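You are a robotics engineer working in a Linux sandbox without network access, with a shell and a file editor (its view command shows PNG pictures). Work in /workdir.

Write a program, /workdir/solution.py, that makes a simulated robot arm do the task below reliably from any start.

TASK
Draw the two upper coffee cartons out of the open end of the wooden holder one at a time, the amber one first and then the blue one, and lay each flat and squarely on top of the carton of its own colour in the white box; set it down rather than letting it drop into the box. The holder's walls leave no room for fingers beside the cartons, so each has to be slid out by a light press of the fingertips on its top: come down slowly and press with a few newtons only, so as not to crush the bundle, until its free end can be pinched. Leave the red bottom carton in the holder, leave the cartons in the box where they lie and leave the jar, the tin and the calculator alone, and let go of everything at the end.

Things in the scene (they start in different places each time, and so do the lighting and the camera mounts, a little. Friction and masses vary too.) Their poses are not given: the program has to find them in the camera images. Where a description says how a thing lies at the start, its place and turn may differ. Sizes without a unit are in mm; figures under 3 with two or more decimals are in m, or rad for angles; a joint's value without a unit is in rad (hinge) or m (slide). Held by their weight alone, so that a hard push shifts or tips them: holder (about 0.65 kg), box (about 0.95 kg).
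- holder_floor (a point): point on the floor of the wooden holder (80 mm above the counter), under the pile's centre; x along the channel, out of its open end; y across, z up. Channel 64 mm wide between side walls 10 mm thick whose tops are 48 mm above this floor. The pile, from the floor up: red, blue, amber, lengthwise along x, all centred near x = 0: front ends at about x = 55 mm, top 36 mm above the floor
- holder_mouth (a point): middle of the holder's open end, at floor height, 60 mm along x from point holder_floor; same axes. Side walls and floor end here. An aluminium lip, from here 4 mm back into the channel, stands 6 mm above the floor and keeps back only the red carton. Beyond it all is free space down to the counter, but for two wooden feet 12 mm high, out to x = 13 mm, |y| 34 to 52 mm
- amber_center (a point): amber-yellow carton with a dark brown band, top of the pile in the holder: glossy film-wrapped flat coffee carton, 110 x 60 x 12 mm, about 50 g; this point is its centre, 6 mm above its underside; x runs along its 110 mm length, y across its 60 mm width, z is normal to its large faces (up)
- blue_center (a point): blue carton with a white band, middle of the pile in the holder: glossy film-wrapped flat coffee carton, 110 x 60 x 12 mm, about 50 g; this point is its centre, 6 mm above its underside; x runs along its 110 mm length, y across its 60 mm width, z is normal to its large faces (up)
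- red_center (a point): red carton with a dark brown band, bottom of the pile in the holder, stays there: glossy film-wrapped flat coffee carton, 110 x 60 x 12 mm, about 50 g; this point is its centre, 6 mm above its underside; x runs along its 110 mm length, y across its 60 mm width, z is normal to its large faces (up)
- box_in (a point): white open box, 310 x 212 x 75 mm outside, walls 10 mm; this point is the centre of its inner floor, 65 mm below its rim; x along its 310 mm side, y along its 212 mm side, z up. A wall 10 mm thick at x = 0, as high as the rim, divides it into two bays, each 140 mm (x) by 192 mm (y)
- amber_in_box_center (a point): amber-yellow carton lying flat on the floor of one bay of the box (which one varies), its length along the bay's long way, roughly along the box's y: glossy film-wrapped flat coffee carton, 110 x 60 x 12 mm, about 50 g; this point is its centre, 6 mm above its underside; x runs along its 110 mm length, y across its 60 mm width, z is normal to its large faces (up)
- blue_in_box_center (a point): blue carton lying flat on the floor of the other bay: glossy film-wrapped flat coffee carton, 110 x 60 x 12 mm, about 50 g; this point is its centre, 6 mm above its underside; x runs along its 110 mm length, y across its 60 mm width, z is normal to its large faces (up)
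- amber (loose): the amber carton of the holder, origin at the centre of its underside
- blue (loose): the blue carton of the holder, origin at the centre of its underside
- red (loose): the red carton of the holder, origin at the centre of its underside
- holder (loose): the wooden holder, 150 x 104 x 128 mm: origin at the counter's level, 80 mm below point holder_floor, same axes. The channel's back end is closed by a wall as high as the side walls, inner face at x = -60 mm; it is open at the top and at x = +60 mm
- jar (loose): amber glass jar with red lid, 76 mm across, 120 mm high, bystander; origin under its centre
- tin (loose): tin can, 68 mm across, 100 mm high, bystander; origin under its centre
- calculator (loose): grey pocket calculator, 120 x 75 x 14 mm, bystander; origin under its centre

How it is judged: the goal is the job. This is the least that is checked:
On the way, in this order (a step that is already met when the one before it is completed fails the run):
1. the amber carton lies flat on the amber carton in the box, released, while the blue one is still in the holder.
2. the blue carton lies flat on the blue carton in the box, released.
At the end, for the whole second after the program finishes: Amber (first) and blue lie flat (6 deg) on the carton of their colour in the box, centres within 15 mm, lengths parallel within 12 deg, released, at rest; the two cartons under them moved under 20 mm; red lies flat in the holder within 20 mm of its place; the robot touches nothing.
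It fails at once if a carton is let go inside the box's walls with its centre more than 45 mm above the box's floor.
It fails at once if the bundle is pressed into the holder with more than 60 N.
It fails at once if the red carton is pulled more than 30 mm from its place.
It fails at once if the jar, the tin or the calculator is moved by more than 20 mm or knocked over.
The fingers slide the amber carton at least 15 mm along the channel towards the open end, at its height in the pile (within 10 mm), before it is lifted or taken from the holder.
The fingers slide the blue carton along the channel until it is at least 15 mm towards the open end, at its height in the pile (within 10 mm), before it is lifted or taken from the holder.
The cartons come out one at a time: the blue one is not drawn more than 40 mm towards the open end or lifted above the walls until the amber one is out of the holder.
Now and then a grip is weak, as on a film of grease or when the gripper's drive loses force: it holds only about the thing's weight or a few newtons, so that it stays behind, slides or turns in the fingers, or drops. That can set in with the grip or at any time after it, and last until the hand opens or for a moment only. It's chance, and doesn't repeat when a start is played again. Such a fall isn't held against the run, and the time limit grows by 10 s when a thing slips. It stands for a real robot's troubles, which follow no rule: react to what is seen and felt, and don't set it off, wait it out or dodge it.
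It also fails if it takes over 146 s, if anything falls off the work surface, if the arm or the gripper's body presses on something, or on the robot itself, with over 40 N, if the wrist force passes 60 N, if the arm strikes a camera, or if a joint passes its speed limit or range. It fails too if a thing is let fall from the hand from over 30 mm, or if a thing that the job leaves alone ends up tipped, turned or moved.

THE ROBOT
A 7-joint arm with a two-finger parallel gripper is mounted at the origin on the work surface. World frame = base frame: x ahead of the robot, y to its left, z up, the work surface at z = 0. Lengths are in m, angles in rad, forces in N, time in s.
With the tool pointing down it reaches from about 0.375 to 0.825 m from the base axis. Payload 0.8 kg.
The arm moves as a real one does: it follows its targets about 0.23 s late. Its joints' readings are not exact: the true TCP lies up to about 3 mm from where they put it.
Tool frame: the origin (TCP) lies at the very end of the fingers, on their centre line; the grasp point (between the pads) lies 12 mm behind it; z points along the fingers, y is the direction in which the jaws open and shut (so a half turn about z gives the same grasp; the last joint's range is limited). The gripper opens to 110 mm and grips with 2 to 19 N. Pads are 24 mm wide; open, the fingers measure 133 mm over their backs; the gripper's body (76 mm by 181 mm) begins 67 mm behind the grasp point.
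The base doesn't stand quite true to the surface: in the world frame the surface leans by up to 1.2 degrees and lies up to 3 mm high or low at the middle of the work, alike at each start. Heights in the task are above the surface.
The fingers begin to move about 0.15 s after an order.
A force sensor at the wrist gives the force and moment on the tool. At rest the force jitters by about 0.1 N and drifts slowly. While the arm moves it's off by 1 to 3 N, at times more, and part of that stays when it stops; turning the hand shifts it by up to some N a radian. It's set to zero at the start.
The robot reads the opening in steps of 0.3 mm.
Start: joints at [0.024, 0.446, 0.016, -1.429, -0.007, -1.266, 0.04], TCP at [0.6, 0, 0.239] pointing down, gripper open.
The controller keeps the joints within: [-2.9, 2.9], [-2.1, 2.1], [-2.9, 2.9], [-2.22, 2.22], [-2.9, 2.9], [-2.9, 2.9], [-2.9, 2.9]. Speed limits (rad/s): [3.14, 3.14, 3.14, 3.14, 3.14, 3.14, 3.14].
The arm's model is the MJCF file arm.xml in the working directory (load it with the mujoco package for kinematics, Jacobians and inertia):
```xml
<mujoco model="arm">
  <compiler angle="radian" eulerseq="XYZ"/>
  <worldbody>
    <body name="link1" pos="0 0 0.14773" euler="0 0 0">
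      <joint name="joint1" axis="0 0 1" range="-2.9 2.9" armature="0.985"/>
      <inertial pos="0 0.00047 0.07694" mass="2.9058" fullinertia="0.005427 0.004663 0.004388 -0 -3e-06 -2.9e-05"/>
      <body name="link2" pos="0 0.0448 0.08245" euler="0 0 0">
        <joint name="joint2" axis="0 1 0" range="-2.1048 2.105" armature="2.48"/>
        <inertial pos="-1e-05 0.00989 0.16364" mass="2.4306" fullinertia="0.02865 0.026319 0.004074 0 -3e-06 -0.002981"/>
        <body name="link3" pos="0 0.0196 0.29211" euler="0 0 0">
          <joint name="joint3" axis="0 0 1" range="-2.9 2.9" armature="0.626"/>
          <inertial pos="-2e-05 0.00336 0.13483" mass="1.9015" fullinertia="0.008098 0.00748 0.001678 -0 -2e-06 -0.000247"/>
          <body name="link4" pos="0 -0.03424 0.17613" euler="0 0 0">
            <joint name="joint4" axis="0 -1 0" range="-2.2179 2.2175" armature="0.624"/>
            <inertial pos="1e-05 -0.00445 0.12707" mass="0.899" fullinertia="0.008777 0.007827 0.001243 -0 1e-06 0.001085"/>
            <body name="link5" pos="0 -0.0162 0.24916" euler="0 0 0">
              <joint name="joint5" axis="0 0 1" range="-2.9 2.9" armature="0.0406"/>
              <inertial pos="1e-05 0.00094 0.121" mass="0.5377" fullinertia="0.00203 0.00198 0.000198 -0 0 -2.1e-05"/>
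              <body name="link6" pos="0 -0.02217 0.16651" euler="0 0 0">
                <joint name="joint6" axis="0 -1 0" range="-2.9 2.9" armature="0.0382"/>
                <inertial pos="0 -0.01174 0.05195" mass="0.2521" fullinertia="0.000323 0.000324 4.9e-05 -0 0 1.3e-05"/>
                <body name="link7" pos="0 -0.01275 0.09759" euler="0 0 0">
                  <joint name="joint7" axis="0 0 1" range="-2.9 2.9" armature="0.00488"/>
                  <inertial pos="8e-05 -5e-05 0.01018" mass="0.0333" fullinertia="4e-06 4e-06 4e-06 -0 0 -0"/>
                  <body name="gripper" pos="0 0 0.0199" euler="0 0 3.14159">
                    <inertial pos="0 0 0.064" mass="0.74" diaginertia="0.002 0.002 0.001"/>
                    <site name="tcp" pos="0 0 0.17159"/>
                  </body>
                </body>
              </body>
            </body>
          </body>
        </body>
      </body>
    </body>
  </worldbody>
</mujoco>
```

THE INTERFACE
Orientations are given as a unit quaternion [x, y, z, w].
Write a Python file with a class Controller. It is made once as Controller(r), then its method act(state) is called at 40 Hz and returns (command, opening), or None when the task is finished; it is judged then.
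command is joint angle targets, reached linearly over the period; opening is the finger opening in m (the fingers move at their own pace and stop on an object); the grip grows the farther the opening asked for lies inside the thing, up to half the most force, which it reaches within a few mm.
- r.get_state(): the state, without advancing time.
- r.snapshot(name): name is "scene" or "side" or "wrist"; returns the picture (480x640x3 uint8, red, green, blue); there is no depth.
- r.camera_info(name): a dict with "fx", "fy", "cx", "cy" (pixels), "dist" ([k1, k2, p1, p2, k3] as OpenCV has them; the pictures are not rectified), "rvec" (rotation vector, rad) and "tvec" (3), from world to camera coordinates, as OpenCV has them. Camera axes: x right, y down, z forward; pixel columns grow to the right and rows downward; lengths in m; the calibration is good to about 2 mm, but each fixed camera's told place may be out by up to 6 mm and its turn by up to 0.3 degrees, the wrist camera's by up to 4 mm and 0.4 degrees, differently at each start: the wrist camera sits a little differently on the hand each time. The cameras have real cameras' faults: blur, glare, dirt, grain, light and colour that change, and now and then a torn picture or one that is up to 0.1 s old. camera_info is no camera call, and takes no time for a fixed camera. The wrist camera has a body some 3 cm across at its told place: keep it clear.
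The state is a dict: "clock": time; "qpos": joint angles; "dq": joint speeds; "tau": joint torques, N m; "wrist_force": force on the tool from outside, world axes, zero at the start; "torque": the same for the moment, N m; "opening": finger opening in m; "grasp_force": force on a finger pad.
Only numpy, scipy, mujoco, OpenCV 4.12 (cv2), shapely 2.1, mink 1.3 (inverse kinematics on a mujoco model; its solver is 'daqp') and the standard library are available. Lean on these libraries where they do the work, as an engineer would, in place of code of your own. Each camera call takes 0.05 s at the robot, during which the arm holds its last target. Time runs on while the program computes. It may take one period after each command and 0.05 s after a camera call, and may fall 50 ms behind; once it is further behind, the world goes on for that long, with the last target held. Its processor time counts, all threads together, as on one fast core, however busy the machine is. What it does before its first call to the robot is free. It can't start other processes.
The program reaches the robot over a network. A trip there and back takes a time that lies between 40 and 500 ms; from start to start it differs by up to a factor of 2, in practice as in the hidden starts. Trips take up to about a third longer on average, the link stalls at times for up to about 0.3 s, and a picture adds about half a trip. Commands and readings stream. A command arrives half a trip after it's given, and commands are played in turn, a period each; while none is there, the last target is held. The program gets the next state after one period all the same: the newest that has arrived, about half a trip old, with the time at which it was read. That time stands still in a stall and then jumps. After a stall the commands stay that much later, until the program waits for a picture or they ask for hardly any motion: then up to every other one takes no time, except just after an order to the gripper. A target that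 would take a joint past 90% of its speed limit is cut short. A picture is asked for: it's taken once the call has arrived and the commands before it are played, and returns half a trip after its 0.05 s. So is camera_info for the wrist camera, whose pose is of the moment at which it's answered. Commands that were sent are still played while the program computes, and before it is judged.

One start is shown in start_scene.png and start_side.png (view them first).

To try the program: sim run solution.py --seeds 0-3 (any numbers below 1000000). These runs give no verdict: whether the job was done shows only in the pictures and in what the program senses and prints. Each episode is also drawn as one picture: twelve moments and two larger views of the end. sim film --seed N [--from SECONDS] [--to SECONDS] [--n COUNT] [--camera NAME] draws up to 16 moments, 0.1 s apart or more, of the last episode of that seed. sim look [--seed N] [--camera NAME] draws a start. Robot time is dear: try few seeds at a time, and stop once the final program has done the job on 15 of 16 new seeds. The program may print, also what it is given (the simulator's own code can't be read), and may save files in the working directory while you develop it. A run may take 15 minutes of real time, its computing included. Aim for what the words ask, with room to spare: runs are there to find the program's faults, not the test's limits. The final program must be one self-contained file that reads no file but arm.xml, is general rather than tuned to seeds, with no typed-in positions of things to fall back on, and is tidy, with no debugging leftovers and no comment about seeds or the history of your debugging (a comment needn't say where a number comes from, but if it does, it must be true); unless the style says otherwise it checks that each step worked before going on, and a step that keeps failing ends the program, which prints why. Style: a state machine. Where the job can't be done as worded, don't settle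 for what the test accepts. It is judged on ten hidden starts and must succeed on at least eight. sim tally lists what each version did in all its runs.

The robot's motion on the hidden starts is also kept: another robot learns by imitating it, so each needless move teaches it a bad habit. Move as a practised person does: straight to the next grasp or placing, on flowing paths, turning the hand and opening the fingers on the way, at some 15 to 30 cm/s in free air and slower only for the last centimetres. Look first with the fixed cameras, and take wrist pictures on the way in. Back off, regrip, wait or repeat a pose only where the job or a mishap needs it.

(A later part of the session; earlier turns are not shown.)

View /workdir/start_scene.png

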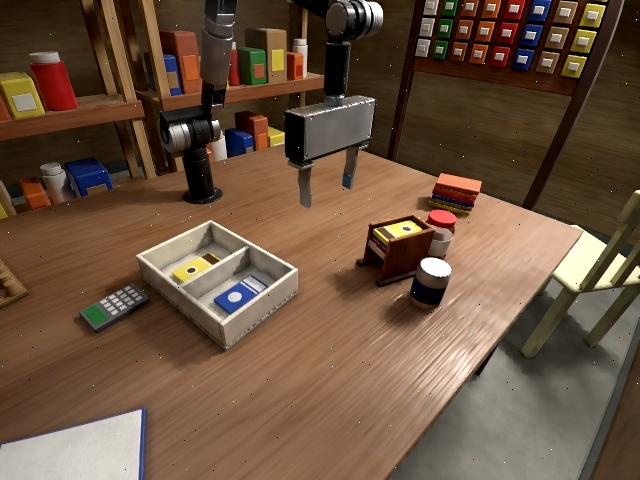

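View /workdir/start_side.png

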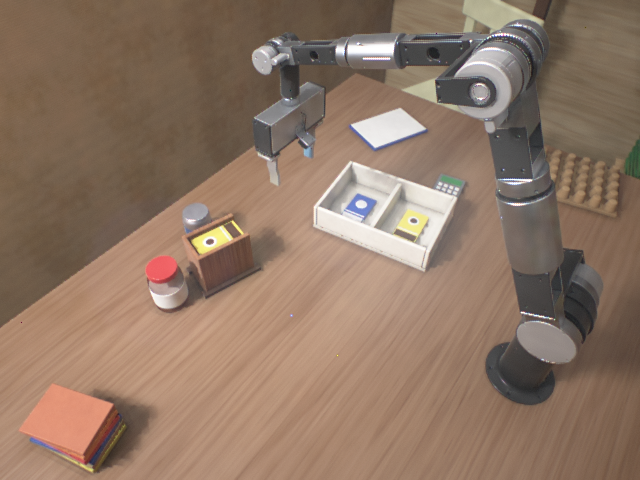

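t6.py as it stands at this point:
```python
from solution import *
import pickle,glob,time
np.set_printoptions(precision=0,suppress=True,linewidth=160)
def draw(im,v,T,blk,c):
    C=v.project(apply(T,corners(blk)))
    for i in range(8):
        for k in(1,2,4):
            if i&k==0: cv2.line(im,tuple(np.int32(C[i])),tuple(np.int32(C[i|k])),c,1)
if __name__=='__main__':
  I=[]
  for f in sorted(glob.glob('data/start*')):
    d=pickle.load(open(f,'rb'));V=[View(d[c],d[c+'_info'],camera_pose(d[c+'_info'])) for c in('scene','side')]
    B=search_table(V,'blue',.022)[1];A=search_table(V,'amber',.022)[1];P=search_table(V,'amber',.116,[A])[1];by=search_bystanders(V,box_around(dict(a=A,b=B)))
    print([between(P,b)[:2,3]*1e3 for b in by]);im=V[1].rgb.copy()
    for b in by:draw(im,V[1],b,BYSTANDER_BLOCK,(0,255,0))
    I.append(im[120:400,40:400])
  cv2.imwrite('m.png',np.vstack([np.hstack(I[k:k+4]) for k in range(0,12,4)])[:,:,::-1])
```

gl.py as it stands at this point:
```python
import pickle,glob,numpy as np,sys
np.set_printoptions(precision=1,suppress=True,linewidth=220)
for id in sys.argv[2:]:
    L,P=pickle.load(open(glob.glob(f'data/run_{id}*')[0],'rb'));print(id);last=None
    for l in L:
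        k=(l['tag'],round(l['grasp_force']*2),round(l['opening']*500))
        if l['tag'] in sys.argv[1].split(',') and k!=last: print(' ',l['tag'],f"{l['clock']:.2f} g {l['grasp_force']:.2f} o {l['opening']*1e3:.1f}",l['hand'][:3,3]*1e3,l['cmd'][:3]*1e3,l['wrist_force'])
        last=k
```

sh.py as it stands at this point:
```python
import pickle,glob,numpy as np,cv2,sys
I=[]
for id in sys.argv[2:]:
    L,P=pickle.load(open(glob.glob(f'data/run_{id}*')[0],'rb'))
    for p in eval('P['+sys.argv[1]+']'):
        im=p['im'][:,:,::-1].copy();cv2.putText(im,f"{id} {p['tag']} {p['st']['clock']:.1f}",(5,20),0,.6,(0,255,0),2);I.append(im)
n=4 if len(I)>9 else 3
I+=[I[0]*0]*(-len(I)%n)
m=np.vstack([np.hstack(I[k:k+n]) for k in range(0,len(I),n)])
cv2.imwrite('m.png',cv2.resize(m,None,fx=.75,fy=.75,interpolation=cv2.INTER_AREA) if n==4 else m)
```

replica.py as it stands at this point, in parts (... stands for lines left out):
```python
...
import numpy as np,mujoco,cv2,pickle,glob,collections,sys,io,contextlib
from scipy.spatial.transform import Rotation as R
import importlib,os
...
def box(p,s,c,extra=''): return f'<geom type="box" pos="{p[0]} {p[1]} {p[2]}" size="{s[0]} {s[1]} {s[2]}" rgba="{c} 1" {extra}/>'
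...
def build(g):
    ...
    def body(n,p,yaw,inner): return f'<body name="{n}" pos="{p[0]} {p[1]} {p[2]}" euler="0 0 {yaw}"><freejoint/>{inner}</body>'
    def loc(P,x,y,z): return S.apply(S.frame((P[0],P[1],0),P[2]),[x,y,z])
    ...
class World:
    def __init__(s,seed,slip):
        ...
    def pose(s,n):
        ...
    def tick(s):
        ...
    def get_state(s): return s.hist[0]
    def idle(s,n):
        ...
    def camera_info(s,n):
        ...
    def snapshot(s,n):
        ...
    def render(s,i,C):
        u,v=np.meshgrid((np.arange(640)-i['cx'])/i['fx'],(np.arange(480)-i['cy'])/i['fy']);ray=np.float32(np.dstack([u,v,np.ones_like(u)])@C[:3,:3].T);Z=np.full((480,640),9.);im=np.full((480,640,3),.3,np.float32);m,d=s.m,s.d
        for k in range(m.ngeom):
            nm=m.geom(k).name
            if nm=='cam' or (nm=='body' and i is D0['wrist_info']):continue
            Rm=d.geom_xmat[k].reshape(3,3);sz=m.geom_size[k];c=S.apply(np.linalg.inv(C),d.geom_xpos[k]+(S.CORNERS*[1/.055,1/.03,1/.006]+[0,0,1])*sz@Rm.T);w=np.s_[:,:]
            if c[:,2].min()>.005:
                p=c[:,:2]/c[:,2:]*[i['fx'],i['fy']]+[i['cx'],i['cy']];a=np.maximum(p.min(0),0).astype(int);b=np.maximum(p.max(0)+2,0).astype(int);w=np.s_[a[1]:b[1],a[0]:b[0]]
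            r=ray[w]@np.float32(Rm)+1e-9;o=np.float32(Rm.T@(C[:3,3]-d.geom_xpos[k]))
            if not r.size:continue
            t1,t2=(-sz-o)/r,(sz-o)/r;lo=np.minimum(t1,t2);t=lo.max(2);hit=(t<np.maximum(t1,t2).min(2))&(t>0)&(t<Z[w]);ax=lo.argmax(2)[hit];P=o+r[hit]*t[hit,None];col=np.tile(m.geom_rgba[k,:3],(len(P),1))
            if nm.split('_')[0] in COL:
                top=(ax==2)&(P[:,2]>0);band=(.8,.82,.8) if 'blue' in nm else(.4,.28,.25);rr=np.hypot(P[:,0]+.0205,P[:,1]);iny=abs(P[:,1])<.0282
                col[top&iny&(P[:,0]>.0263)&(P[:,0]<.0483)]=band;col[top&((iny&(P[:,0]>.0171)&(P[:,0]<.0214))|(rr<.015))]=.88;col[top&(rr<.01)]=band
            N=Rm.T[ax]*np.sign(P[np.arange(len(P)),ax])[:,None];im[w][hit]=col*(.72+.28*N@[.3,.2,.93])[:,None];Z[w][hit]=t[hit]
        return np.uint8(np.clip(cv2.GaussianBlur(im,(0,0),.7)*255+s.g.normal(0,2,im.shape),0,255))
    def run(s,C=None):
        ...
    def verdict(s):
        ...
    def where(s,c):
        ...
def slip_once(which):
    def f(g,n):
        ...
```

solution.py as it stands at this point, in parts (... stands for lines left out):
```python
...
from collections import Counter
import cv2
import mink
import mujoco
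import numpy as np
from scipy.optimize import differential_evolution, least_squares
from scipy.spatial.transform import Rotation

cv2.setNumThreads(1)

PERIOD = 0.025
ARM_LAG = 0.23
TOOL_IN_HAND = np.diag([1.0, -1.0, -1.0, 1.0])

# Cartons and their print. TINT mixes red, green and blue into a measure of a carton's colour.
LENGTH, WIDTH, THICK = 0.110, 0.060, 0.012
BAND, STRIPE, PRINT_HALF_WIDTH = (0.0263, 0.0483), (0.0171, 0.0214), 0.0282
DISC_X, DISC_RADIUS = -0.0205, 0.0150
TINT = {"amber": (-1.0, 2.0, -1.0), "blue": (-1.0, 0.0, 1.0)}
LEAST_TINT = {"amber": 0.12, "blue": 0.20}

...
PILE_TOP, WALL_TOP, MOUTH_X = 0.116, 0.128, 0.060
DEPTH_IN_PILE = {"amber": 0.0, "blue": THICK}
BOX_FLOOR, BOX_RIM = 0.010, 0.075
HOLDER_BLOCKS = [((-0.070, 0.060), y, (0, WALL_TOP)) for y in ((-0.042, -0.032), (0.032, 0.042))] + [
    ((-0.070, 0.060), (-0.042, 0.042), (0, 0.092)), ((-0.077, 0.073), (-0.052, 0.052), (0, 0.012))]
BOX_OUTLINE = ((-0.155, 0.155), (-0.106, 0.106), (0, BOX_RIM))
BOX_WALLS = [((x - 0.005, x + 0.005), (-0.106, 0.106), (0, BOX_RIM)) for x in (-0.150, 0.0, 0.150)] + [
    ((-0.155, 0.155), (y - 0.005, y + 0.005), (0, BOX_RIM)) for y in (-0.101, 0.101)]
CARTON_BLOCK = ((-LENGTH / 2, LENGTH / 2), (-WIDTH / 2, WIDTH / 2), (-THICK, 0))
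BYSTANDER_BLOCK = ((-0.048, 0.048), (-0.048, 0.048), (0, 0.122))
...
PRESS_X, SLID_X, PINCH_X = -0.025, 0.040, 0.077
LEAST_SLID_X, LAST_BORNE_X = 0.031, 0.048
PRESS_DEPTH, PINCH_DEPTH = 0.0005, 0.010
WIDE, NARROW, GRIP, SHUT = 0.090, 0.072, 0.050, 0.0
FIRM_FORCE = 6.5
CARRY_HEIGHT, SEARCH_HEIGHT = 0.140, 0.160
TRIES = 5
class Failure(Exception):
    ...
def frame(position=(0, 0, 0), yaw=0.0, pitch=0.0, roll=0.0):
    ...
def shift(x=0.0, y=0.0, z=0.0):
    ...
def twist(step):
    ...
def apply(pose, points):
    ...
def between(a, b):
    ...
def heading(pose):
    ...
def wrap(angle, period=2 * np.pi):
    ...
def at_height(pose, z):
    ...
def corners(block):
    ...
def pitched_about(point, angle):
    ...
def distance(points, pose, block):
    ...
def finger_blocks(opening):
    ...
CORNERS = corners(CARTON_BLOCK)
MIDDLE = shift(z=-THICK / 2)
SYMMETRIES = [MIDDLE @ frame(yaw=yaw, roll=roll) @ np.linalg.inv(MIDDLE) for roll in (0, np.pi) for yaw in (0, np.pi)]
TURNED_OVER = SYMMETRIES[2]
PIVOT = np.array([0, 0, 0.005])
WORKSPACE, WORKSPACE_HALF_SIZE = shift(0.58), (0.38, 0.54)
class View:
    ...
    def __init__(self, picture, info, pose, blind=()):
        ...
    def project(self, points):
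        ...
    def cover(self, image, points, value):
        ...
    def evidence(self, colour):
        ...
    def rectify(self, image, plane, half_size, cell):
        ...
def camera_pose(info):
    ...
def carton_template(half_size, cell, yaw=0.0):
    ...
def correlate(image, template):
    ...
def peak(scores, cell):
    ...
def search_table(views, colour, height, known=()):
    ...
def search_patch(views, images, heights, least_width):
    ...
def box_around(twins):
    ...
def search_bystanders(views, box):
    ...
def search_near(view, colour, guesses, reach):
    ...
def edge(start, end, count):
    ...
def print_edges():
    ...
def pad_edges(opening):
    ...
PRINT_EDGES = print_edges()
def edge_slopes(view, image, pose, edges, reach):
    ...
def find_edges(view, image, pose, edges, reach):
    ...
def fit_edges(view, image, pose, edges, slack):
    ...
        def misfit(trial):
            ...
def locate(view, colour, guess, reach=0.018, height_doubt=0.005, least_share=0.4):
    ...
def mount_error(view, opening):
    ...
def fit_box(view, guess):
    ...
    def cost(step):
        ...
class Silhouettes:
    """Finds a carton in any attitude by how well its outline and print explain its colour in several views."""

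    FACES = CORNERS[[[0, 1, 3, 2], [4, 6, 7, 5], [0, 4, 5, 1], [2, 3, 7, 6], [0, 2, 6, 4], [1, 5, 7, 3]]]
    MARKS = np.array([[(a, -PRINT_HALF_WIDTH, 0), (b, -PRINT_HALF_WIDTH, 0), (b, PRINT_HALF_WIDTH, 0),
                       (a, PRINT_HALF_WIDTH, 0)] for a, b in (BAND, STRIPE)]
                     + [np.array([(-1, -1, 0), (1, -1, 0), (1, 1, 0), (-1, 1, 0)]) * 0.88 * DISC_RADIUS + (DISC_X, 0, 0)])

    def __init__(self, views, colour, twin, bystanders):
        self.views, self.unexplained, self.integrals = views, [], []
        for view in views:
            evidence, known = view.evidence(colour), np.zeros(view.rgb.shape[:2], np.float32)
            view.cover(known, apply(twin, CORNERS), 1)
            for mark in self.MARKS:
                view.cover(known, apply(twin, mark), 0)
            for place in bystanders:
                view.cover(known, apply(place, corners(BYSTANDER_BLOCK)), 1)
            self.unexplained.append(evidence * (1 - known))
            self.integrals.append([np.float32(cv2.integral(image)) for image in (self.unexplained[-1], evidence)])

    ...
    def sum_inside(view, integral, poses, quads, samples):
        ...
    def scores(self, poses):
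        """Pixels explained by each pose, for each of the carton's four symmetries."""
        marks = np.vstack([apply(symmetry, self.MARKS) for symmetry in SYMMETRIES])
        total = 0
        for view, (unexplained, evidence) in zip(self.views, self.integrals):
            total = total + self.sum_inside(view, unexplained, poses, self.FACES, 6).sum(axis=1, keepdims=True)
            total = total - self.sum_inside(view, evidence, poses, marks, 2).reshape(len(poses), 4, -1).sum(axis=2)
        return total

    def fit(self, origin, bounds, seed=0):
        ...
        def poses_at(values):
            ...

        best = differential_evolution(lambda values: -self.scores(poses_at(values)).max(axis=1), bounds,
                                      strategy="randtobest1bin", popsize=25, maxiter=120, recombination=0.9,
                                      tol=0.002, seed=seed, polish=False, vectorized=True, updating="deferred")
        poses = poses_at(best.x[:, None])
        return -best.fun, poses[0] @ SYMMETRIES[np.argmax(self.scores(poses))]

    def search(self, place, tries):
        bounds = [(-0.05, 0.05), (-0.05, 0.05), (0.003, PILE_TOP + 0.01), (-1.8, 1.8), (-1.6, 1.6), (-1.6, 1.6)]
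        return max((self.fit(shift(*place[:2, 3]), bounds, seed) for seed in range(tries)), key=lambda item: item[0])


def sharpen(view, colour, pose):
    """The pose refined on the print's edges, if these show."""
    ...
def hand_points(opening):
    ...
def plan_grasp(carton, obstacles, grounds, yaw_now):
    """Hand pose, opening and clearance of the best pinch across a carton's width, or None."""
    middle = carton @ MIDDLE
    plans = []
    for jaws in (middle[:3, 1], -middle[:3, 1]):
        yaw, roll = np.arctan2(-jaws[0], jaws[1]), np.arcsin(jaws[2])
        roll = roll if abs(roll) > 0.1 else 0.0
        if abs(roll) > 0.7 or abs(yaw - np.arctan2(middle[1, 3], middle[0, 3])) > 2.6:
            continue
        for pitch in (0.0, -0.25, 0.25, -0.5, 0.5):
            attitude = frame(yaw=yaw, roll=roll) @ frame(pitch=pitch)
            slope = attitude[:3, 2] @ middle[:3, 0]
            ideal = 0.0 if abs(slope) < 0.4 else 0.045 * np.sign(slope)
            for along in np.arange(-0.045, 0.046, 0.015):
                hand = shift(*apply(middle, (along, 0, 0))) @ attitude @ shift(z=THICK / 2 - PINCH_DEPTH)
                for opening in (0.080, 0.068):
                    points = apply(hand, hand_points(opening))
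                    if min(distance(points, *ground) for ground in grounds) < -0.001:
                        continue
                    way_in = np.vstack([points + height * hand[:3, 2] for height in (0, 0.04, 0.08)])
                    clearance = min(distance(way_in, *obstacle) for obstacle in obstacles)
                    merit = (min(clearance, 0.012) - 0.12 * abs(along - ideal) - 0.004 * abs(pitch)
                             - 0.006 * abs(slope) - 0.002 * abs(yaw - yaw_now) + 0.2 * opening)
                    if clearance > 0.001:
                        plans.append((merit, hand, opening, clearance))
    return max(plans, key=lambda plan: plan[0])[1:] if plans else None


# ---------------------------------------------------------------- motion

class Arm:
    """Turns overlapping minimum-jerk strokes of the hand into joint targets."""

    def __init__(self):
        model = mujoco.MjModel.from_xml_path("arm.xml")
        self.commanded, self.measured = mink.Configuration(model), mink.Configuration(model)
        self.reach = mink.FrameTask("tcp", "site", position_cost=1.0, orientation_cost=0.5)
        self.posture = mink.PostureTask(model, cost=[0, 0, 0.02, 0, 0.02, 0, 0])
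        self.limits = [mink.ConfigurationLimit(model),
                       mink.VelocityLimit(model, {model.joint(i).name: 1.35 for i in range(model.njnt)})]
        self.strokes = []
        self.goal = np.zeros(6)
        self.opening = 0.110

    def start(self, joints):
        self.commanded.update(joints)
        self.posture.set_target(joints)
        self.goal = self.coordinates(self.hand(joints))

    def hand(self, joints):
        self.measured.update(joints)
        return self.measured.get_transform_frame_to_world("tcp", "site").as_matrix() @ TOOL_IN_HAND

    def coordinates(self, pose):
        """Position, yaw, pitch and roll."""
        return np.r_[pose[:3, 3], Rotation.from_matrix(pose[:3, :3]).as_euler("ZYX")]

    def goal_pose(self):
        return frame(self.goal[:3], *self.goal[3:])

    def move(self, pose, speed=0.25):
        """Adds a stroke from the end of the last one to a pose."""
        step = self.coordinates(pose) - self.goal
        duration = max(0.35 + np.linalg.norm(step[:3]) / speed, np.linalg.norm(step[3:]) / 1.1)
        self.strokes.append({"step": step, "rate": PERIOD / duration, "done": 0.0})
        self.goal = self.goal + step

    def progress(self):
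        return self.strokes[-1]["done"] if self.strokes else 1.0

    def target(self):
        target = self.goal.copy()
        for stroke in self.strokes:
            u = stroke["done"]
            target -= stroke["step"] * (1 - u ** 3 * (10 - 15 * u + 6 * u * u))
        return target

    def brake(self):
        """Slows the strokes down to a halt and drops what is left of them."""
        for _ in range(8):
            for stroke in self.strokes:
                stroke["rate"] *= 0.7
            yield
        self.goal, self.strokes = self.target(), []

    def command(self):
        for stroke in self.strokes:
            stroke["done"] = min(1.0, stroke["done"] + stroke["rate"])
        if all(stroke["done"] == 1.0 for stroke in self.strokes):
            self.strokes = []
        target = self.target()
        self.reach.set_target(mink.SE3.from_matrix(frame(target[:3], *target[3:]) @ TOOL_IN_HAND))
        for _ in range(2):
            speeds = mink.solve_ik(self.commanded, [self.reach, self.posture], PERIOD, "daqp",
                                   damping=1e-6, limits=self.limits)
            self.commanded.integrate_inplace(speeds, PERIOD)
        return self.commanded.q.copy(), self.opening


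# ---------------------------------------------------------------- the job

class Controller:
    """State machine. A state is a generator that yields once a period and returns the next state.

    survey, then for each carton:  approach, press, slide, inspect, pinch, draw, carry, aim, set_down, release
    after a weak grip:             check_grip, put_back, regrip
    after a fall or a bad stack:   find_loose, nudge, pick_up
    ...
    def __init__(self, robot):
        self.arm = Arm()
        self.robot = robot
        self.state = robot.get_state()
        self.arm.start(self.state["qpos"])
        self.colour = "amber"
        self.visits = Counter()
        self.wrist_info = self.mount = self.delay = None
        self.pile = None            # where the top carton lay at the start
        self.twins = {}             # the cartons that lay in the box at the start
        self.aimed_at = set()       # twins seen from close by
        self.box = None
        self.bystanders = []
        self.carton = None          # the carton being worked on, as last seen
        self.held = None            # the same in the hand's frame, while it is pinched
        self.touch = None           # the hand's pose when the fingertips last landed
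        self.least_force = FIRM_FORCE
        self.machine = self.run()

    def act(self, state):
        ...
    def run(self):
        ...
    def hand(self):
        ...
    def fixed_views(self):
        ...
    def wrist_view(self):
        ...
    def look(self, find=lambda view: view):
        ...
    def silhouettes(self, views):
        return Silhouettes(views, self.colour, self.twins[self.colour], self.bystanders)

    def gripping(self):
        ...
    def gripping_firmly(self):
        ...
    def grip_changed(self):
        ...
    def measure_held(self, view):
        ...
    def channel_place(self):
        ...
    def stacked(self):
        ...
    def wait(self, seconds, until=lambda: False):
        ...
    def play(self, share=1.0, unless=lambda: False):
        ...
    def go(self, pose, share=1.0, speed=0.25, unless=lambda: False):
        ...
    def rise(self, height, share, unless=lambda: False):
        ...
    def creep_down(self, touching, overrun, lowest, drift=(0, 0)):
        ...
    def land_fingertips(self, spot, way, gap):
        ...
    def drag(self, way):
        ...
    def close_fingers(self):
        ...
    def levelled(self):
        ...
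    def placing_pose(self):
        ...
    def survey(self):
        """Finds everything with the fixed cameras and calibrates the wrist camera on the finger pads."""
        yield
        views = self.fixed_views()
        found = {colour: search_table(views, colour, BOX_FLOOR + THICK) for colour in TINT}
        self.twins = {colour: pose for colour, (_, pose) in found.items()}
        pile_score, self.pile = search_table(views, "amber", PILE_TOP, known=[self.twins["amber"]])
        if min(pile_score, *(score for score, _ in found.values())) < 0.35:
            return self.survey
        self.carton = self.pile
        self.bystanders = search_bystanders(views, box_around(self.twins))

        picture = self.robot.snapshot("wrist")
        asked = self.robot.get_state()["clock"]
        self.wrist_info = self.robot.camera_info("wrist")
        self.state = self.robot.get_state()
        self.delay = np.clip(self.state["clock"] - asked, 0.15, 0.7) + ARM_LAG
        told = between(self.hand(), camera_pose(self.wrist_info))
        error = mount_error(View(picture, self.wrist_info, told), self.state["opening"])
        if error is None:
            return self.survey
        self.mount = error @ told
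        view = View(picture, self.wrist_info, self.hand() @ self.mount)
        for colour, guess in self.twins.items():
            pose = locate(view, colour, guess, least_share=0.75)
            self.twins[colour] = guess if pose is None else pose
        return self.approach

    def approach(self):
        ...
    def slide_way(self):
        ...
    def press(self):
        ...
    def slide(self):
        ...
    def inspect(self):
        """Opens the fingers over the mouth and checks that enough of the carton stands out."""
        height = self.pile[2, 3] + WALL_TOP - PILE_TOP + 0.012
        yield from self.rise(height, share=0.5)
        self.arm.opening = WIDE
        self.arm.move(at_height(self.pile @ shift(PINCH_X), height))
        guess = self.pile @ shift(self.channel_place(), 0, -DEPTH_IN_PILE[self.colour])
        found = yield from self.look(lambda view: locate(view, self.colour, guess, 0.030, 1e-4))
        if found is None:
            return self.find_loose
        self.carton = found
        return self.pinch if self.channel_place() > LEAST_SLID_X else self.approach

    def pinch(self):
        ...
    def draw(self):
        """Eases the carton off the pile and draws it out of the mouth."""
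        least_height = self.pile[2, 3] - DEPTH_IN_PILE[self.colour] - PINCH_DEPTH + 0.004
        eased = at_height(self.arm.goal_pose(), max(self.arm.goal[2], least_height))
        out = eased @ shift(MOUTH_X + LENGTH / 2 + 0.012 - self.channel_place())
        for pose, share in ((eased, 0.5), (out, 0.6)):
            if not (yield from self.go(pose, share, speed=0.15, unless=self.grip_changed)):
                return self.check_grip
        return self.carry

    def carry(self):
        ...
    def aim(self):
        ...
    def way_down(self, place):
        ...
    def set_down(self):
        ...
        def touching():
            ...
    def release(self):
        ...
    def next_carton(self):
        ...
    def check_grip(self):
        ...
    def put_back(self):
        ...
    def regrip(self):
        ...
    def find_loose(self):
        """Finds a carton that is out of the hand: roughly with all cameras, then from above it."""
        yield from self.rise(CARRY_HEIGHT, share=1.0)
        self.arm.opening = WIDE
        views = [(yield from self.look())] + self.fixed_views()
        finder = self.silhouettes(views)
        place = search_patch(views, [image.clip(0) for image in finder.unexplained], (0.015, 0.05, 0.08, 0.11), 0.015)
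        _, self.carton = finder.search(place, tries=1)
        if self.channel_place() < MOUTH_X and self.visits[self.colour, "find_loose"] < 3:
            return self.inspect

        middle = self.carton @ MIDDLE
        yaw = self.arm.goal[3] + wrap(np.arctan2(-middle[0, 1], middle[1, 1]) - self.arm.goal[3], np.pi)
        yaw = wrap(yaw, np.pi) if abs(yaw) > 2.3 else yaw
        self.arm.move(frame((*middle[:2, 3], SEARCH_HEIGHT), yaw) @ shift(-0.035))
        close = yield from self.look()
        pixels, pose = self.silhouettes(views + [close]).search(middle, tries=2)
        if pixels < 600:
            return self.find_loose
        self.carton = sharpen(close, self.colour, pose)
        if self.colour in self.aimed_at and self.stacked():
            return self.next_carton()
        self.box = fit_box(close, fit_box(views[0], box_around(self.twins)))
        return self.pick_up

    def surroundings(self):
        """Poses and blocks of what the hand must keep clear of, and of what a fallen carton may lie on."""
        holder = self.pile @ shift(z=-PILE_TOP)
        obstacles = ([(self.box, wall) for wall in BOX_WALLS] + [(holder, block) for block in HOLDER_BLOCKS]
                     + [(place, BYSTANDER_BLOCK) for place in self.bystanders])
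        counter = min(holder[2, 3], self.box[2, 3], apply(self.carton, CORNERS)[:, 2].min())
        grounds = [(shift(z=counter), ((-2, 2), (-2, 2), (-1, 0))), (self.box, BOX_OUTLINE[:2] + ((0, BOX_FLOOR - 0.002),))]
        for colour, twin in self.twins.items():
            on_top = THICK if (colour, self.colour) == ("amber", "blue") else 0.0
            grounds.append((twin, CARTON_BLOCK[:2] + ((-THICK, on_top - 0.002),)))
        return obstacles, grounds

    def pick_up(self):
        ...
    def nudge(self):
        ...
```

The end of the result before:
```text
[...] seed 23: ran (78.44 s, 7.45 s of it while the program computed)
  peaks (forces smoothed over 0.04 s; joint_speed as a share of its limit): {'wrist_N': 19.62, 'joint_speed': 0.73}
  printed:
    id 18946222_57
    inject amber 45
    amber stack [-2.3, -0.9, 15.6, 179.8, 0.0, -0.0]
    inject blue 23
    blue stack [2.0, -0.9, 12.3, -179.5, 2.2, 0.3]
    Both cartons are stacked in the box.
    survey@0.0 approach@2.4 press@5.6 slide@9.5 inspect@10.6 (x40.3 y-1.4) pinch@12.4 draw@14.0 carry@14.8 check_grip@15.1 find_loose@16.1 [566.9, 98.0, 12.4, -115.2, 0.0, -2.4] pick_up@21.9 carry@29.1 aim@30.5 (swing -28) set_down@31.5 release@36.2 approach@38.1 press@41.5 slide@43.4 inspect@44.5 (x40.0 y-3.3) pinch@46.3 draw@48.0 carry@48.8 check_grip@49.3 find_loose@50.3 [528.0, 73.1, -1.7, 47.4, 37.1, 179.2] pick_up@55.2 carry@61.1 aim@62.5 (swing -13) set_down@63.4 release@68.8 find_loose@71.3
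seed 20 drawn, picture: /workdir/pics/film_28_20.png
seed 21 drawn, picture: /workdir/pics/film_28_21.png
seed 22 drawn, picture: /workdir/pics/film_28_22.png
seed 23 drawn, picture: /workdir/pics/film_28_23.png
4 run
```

```bash
cd /workdir; cat > sh2.py <<'E'
from t6 import *
import sys
exec(open('t7.py').read().split('for id in')[0])
for id in sys.argv[2:]:
    L,P=pickle.load(open(glob.glob(f'data/run_{id}*')[0],'rb'))
    J=[i for i,p in enumerate(P) if p['tag'] in('find_loose','check_grip')]
    for i in eval('J['+sys.argv[1]+']'):
        p=P[i];v=mk(p);im=v.rgb.copy()
        if p['name']=='wrist' and P[i-1]['name']=='side' and i+1<len(P) and P[i+1]['carton'] is not None: draw(im,v,P[i+1]['carton'],CARTON_BLOCK,(255,0,0))
        cv2.putText(im,f"{id} {p['tag']} {p['st']['clock']:.1f}",(5,20),0,.6,(0,255,0),2);I.append(im)
I+=[I[0]*0]*(-len(I)%4);cv2.imwrite('m.png',cv2.resize(np.vstack([np.hstack(I[k:k+4]) for k in range(0,len(I),4)])[:,:,::-1],None,fx=.78,fy=.78,interpolation=cv2.INTER_AREA))
E
python - <<'E'
import os
os.system("python sh2.py 0:4 18946222_13; cp m.png a.png; python sh2.py 1:5 18946223_14; cp m.png b.png; python sh2.py 1:5 18946222_57; cp m.png c.png; python sh2.py 6:10 18946222_57")
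import cv2,numpy as np
cv2.imwrite('m.png',np.vstack([cv2.imread(f+'.png') for f in 'abcm']))
E
python gl.py set_down,check_grip,carry 18946226_63 | tail -12
```

View /workdir/m.png

```text
  check_grip 41.56 g 0.00 o 56.1 [543.2  63.8  97.3] [537.3  29.1 104.4] [0.6 2.4 0.1]
  check_grip 41.58 g 0.00 o 53.6 [542.6  59.9  97.4] [537.3  29.1 104.4] [0.7 1.8 0.3]
  check_grip 41.61 g 0.00 o 52.2 [541.9  56.   97.6] [537.3  29.1 104.4] [1.1 1.5 0.2]
  check_grip 41.66 g 0.00 o 50.9 [540.6  48.8  98.2] [537.3  29.1 104.4] [ 0.2  1.7 -0.3]
  carry 49.79 g 9.51 o 59.9 [549.3 108.1  93.9] [539.5  47.4  97.6] [2.4 2.5 1. ]
  set_down 51.33 g 9.49 o 59.9 [ 525.7 -127.9  141.3] [ 528.3 -140.3  140. ] [ 0.  -0.3 -0.5]
  set_down 52.04 g 8.09 o 59.9 [ 528.  -140.6  140. ] [ 528.7 -141.1  139.7] [-0.4  1.1  0.3]
  set_down 52.07 g 6.30 o 59.9 [ 528.  -140.6  140.1] [ 528.9 -141.8  139.4] [-0.3  1.   0.1]
  set_down 52.10 g 9.50 o 59.9 [ 528.  -140.6  140. ] [ 529.2 -142.5  139.2] [-0.5  1.   0. ]
  check_grip 52.27 g 9.50 o 59.9 [ 528.  -140.7  140. ] [ 529.9 -144.2  138.5] [-0.5  1.2 -0.2]
  carry 52.62 g 9.50 o 59.9 [ 528.9 -142.8  139.4] [ 529.9 -144.2  138.5] [-0.2  1.4 -0.2]
  set_down 53.87 g 9.50 o 59.9 [ 530.  -144.   138.7] [ 527.3 -140.2  140. ] [-0.3  1.2 -0.4]
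```

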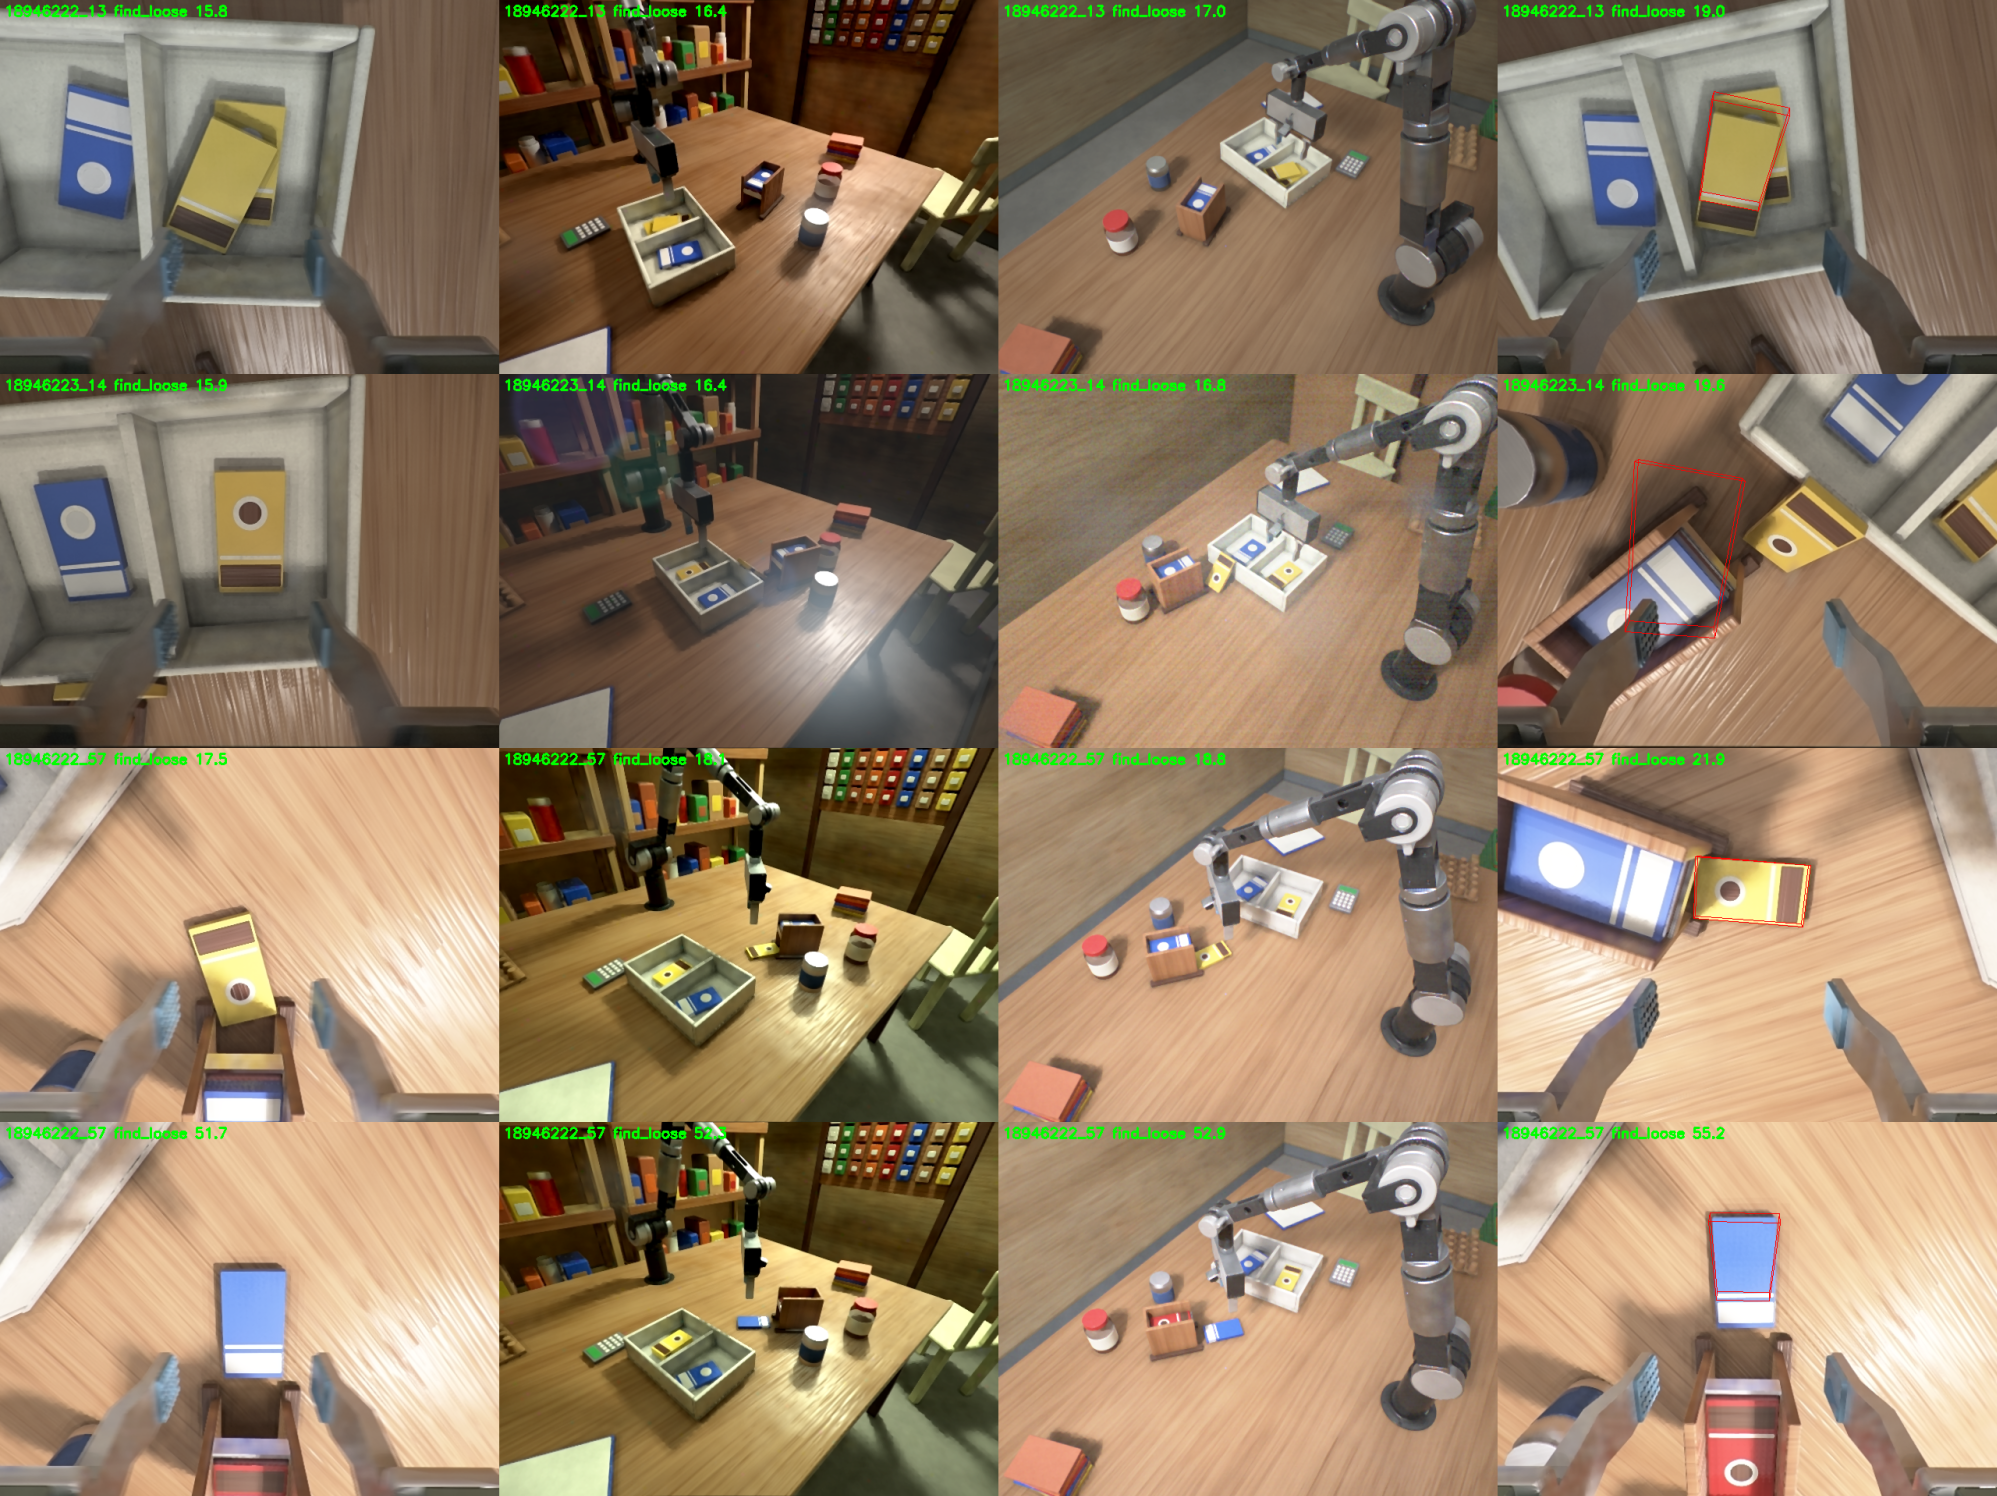

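```bash
cd /workdir; python - <<'E'
s=open('solution.py').read()
def rep(a,b):
    global s
    assert a in s,a
    s=s.replace(a,b)
rep("# Cartons and their print. TINT mixes","# Cartons and their print: band and stripe on both faces, the disc on top only.\n# TINT mixes")
rep('''            evidence, known = view.evidence(colour), np.zeros(view.rgb.shape[:2], np.float32)
''','''            evidence = view.evidence(colour)
            known, ceiling = np.zeros_like(evidence), np.ones_like(evidence)
''')
rep('''            for place in bystanders:
                view.cover(known, apply(place, corners(BYSTANDER_BLOCK)), 1)
''','''            if colour == "blue":
                view.cover(ceiling, apply(tin, corners(BYSTANDER_BLOCK)), 0)
            evidence = np.minimum(evidence, ceiling)
''')
rep("colour, twin, bystanders):","colour, twin, tin):")
rep("self.twins[self.colour], self.bystanders)","self.twins[self.colour], self.tin)")
rep("self.bystanders = []","self.jar = self.tin = None");rep("self.bystanders = search","self.jar, self.tin = search");rep("for place in self.bystanders]","for place in (self.jar, self.tin)]")
rep('''            total = total - self.sum_inside(view, evidence, poses, marks, 2).reshape(len(poses), 4, -1).sum(axis=2)
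''','''            printed = self.sum_inside(view, evidence, poses, marks, 2).reshape(len(poses), 4, -1)
            total = total - printed.sum(axis=2) - np.roll(printed[..., :2].sum(axis=2), 2, axis=1)
''')
rep('''    def search(self, place, tries):
''','''    def search(self, tries):
        """Pixels explained by, and pose of, the carton that is loose somewhere within reach."""
        place = search_patch(self.views, [image.clip(0) for image in self.unexplained], (0.015, 0.05, 0.08, 0.11), 0.015)
''')
rep("bounds = [(-0.05, 0.05), (-0.05, 0.05), (0.003","bounds = [(-0.06, 0.06), (-0.06, 0.06), (0.003")
a=s.index("        finder = self.silhouettes(views)");b=s.index("        self.carton = sharpen(close")
s=s[:a]+'''        _, self.carton = self.silhouettes(views).search(tries=1)
        if self.channel_place() < MOUTH_X and self.visits[self.colour, "find_loose"] < 3:
            return self.inspect

        vantage = frame((*self.carton[:2, 3], SEARCH_HEIGHT), self.arm.goal[3]) @ shift(-0.035)
        self.arm.move(vantage)
        close = yield from self.look()
        pixels, pose = self.silhouettes(views + [close]).search(tries=2)
        if pixels < 1500 or np.linalg.norm(pose[:2, 3] - self.carton[:2, 3]) > 0.06:
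            return self.find_loose
'''+s[b:]
open('solution.py','w').write(s)
s=open('replica.py').read()
s=s.replace("top=(ax==2)&(P[:,2]>0);","top=(ax==2);").replace("rr=np.hypot(P[:,0]+.0205,P[:,1]);","rr=np.hypot(P[:,0]+.0205,P[:,1])+(P[:,2]<0);")
open('replica.py','w').write(s)
E
cat > t9.py <<'E'
from t6 import *
import sys
exec(open('t7.py').read().split('for id in')[0])
for a in sys.argv[1:]:
    id,ks=a.split(':');L,P=pickle.load(open(glob.glob(f'data/run_{id}*')[0],'rb'));by=search_bystanders([mk(p) for p in P[:2]],box_around(P[-1]['twins']))
    J=[i for i,p in enumerate(P) if p['tag']=='find_loose' and p['name']=='scene']
    for k in eval(ks+','):
        i=J[k];p=P[i];c=p['colour'];V=[mk(q) for q in P[i-1:i+3]];t=time.time()
        s0,T0=Silhouettes(V[:3],c,p['twins'][c],by[1]).search(1);s,T=Silhouettes(V,c,p['twins'][c],by[1]).search(2);T2=sharpen(V[3],c,T)
        print(id,round(s0),round(s),*[np.r_[(X@MIDDLE)[:3,3]*1e3,Rotation.from_matrix(X[:3,:3]).as_euler('ZYX',degrees=True)] for X in(T0,T,T2)],round(time.time()-t,1))
        im=V[3].rgb.copy();draw(im,V[3],T2,CARTON_BLOCK,(255,0,0));draw(im,V[3],fit_box(V[3],fit_box(V[0],box_around(p['twins']))),BOX_OUTLINE,(0,255,0));I.append(im)
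I+=[I[0]*0]*(-len(I)%3);cv2.imwrite('m.png',np.vstack([np.hstack(I[k:k+3]) for k in range(0,len(I),3)])[:,:,::-1])
E
python t9.py 18946222_13:0,1 18946223_14:0,1,2 18946226:0 18946222_57:0,1,2
```

View /workdir/m.png

```text
18946222_13 6434 10325 [ 483. -183.   38.   55.    5.  171.] [ 455. -197.   83.  120.   48.  151.] [ 455. -197.   83.  120.   48.  151.] 1.9
18946222_13 6774 12643 [ 481. -186.   42.   54.    4.  179.] [ 483. -183.   37.   55.    3.  180.] [ 483. -183.   37.   55.    3.  180.] 2.0
18946223_14 -94 3724 [ 578.   35.   18. -126.  -50.   23.] [574.  52.  42. -94. -48.   1.] [575.  52.  43. -97. -47.   2.] 3.3
18946223_14 1487 6013 [569.  52.  43. -82. -49.  -9.] [573.  51.  43. -94. -49.   2.] [574.  51.  46. -95. -47.  -0.] 2.4
18946223_14 2365 8354 [553.  64.  21. 176.  22.  34.] [575.  51.  44. -94. -48.   2.] [576.  51.  44. -95. -47.   0.] 2.0
18946226 8250 16992 [664. -95.  31. -83.   1.   2.] [664. -93.  29. -83.   3.   2.] [664. -94.  32. -83.   0.   2.] 1.9
18946222_57 6590 13380 [ 570.   99.    7. -115.   -1.   -6.] [ 568.   98.   11. -115.   -1.   -5.] [ 567.   98.    7. -115.    0.   -3.] 3.0
18946222_57 8463 16196 [ 538.   85.    7.   50.    2. -180.] [538.  85.   7.  50.   2. 180.] [538.  85.   7.  50.   2. 180.] 2.0
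18946222_57 7564 14278 [ 622. -209.   32.   81.    1. -179.] [ 622. -209.   34.   81.    3. -179.] [ 622. -209.   34.   81.    3. -179.] 2.3
```

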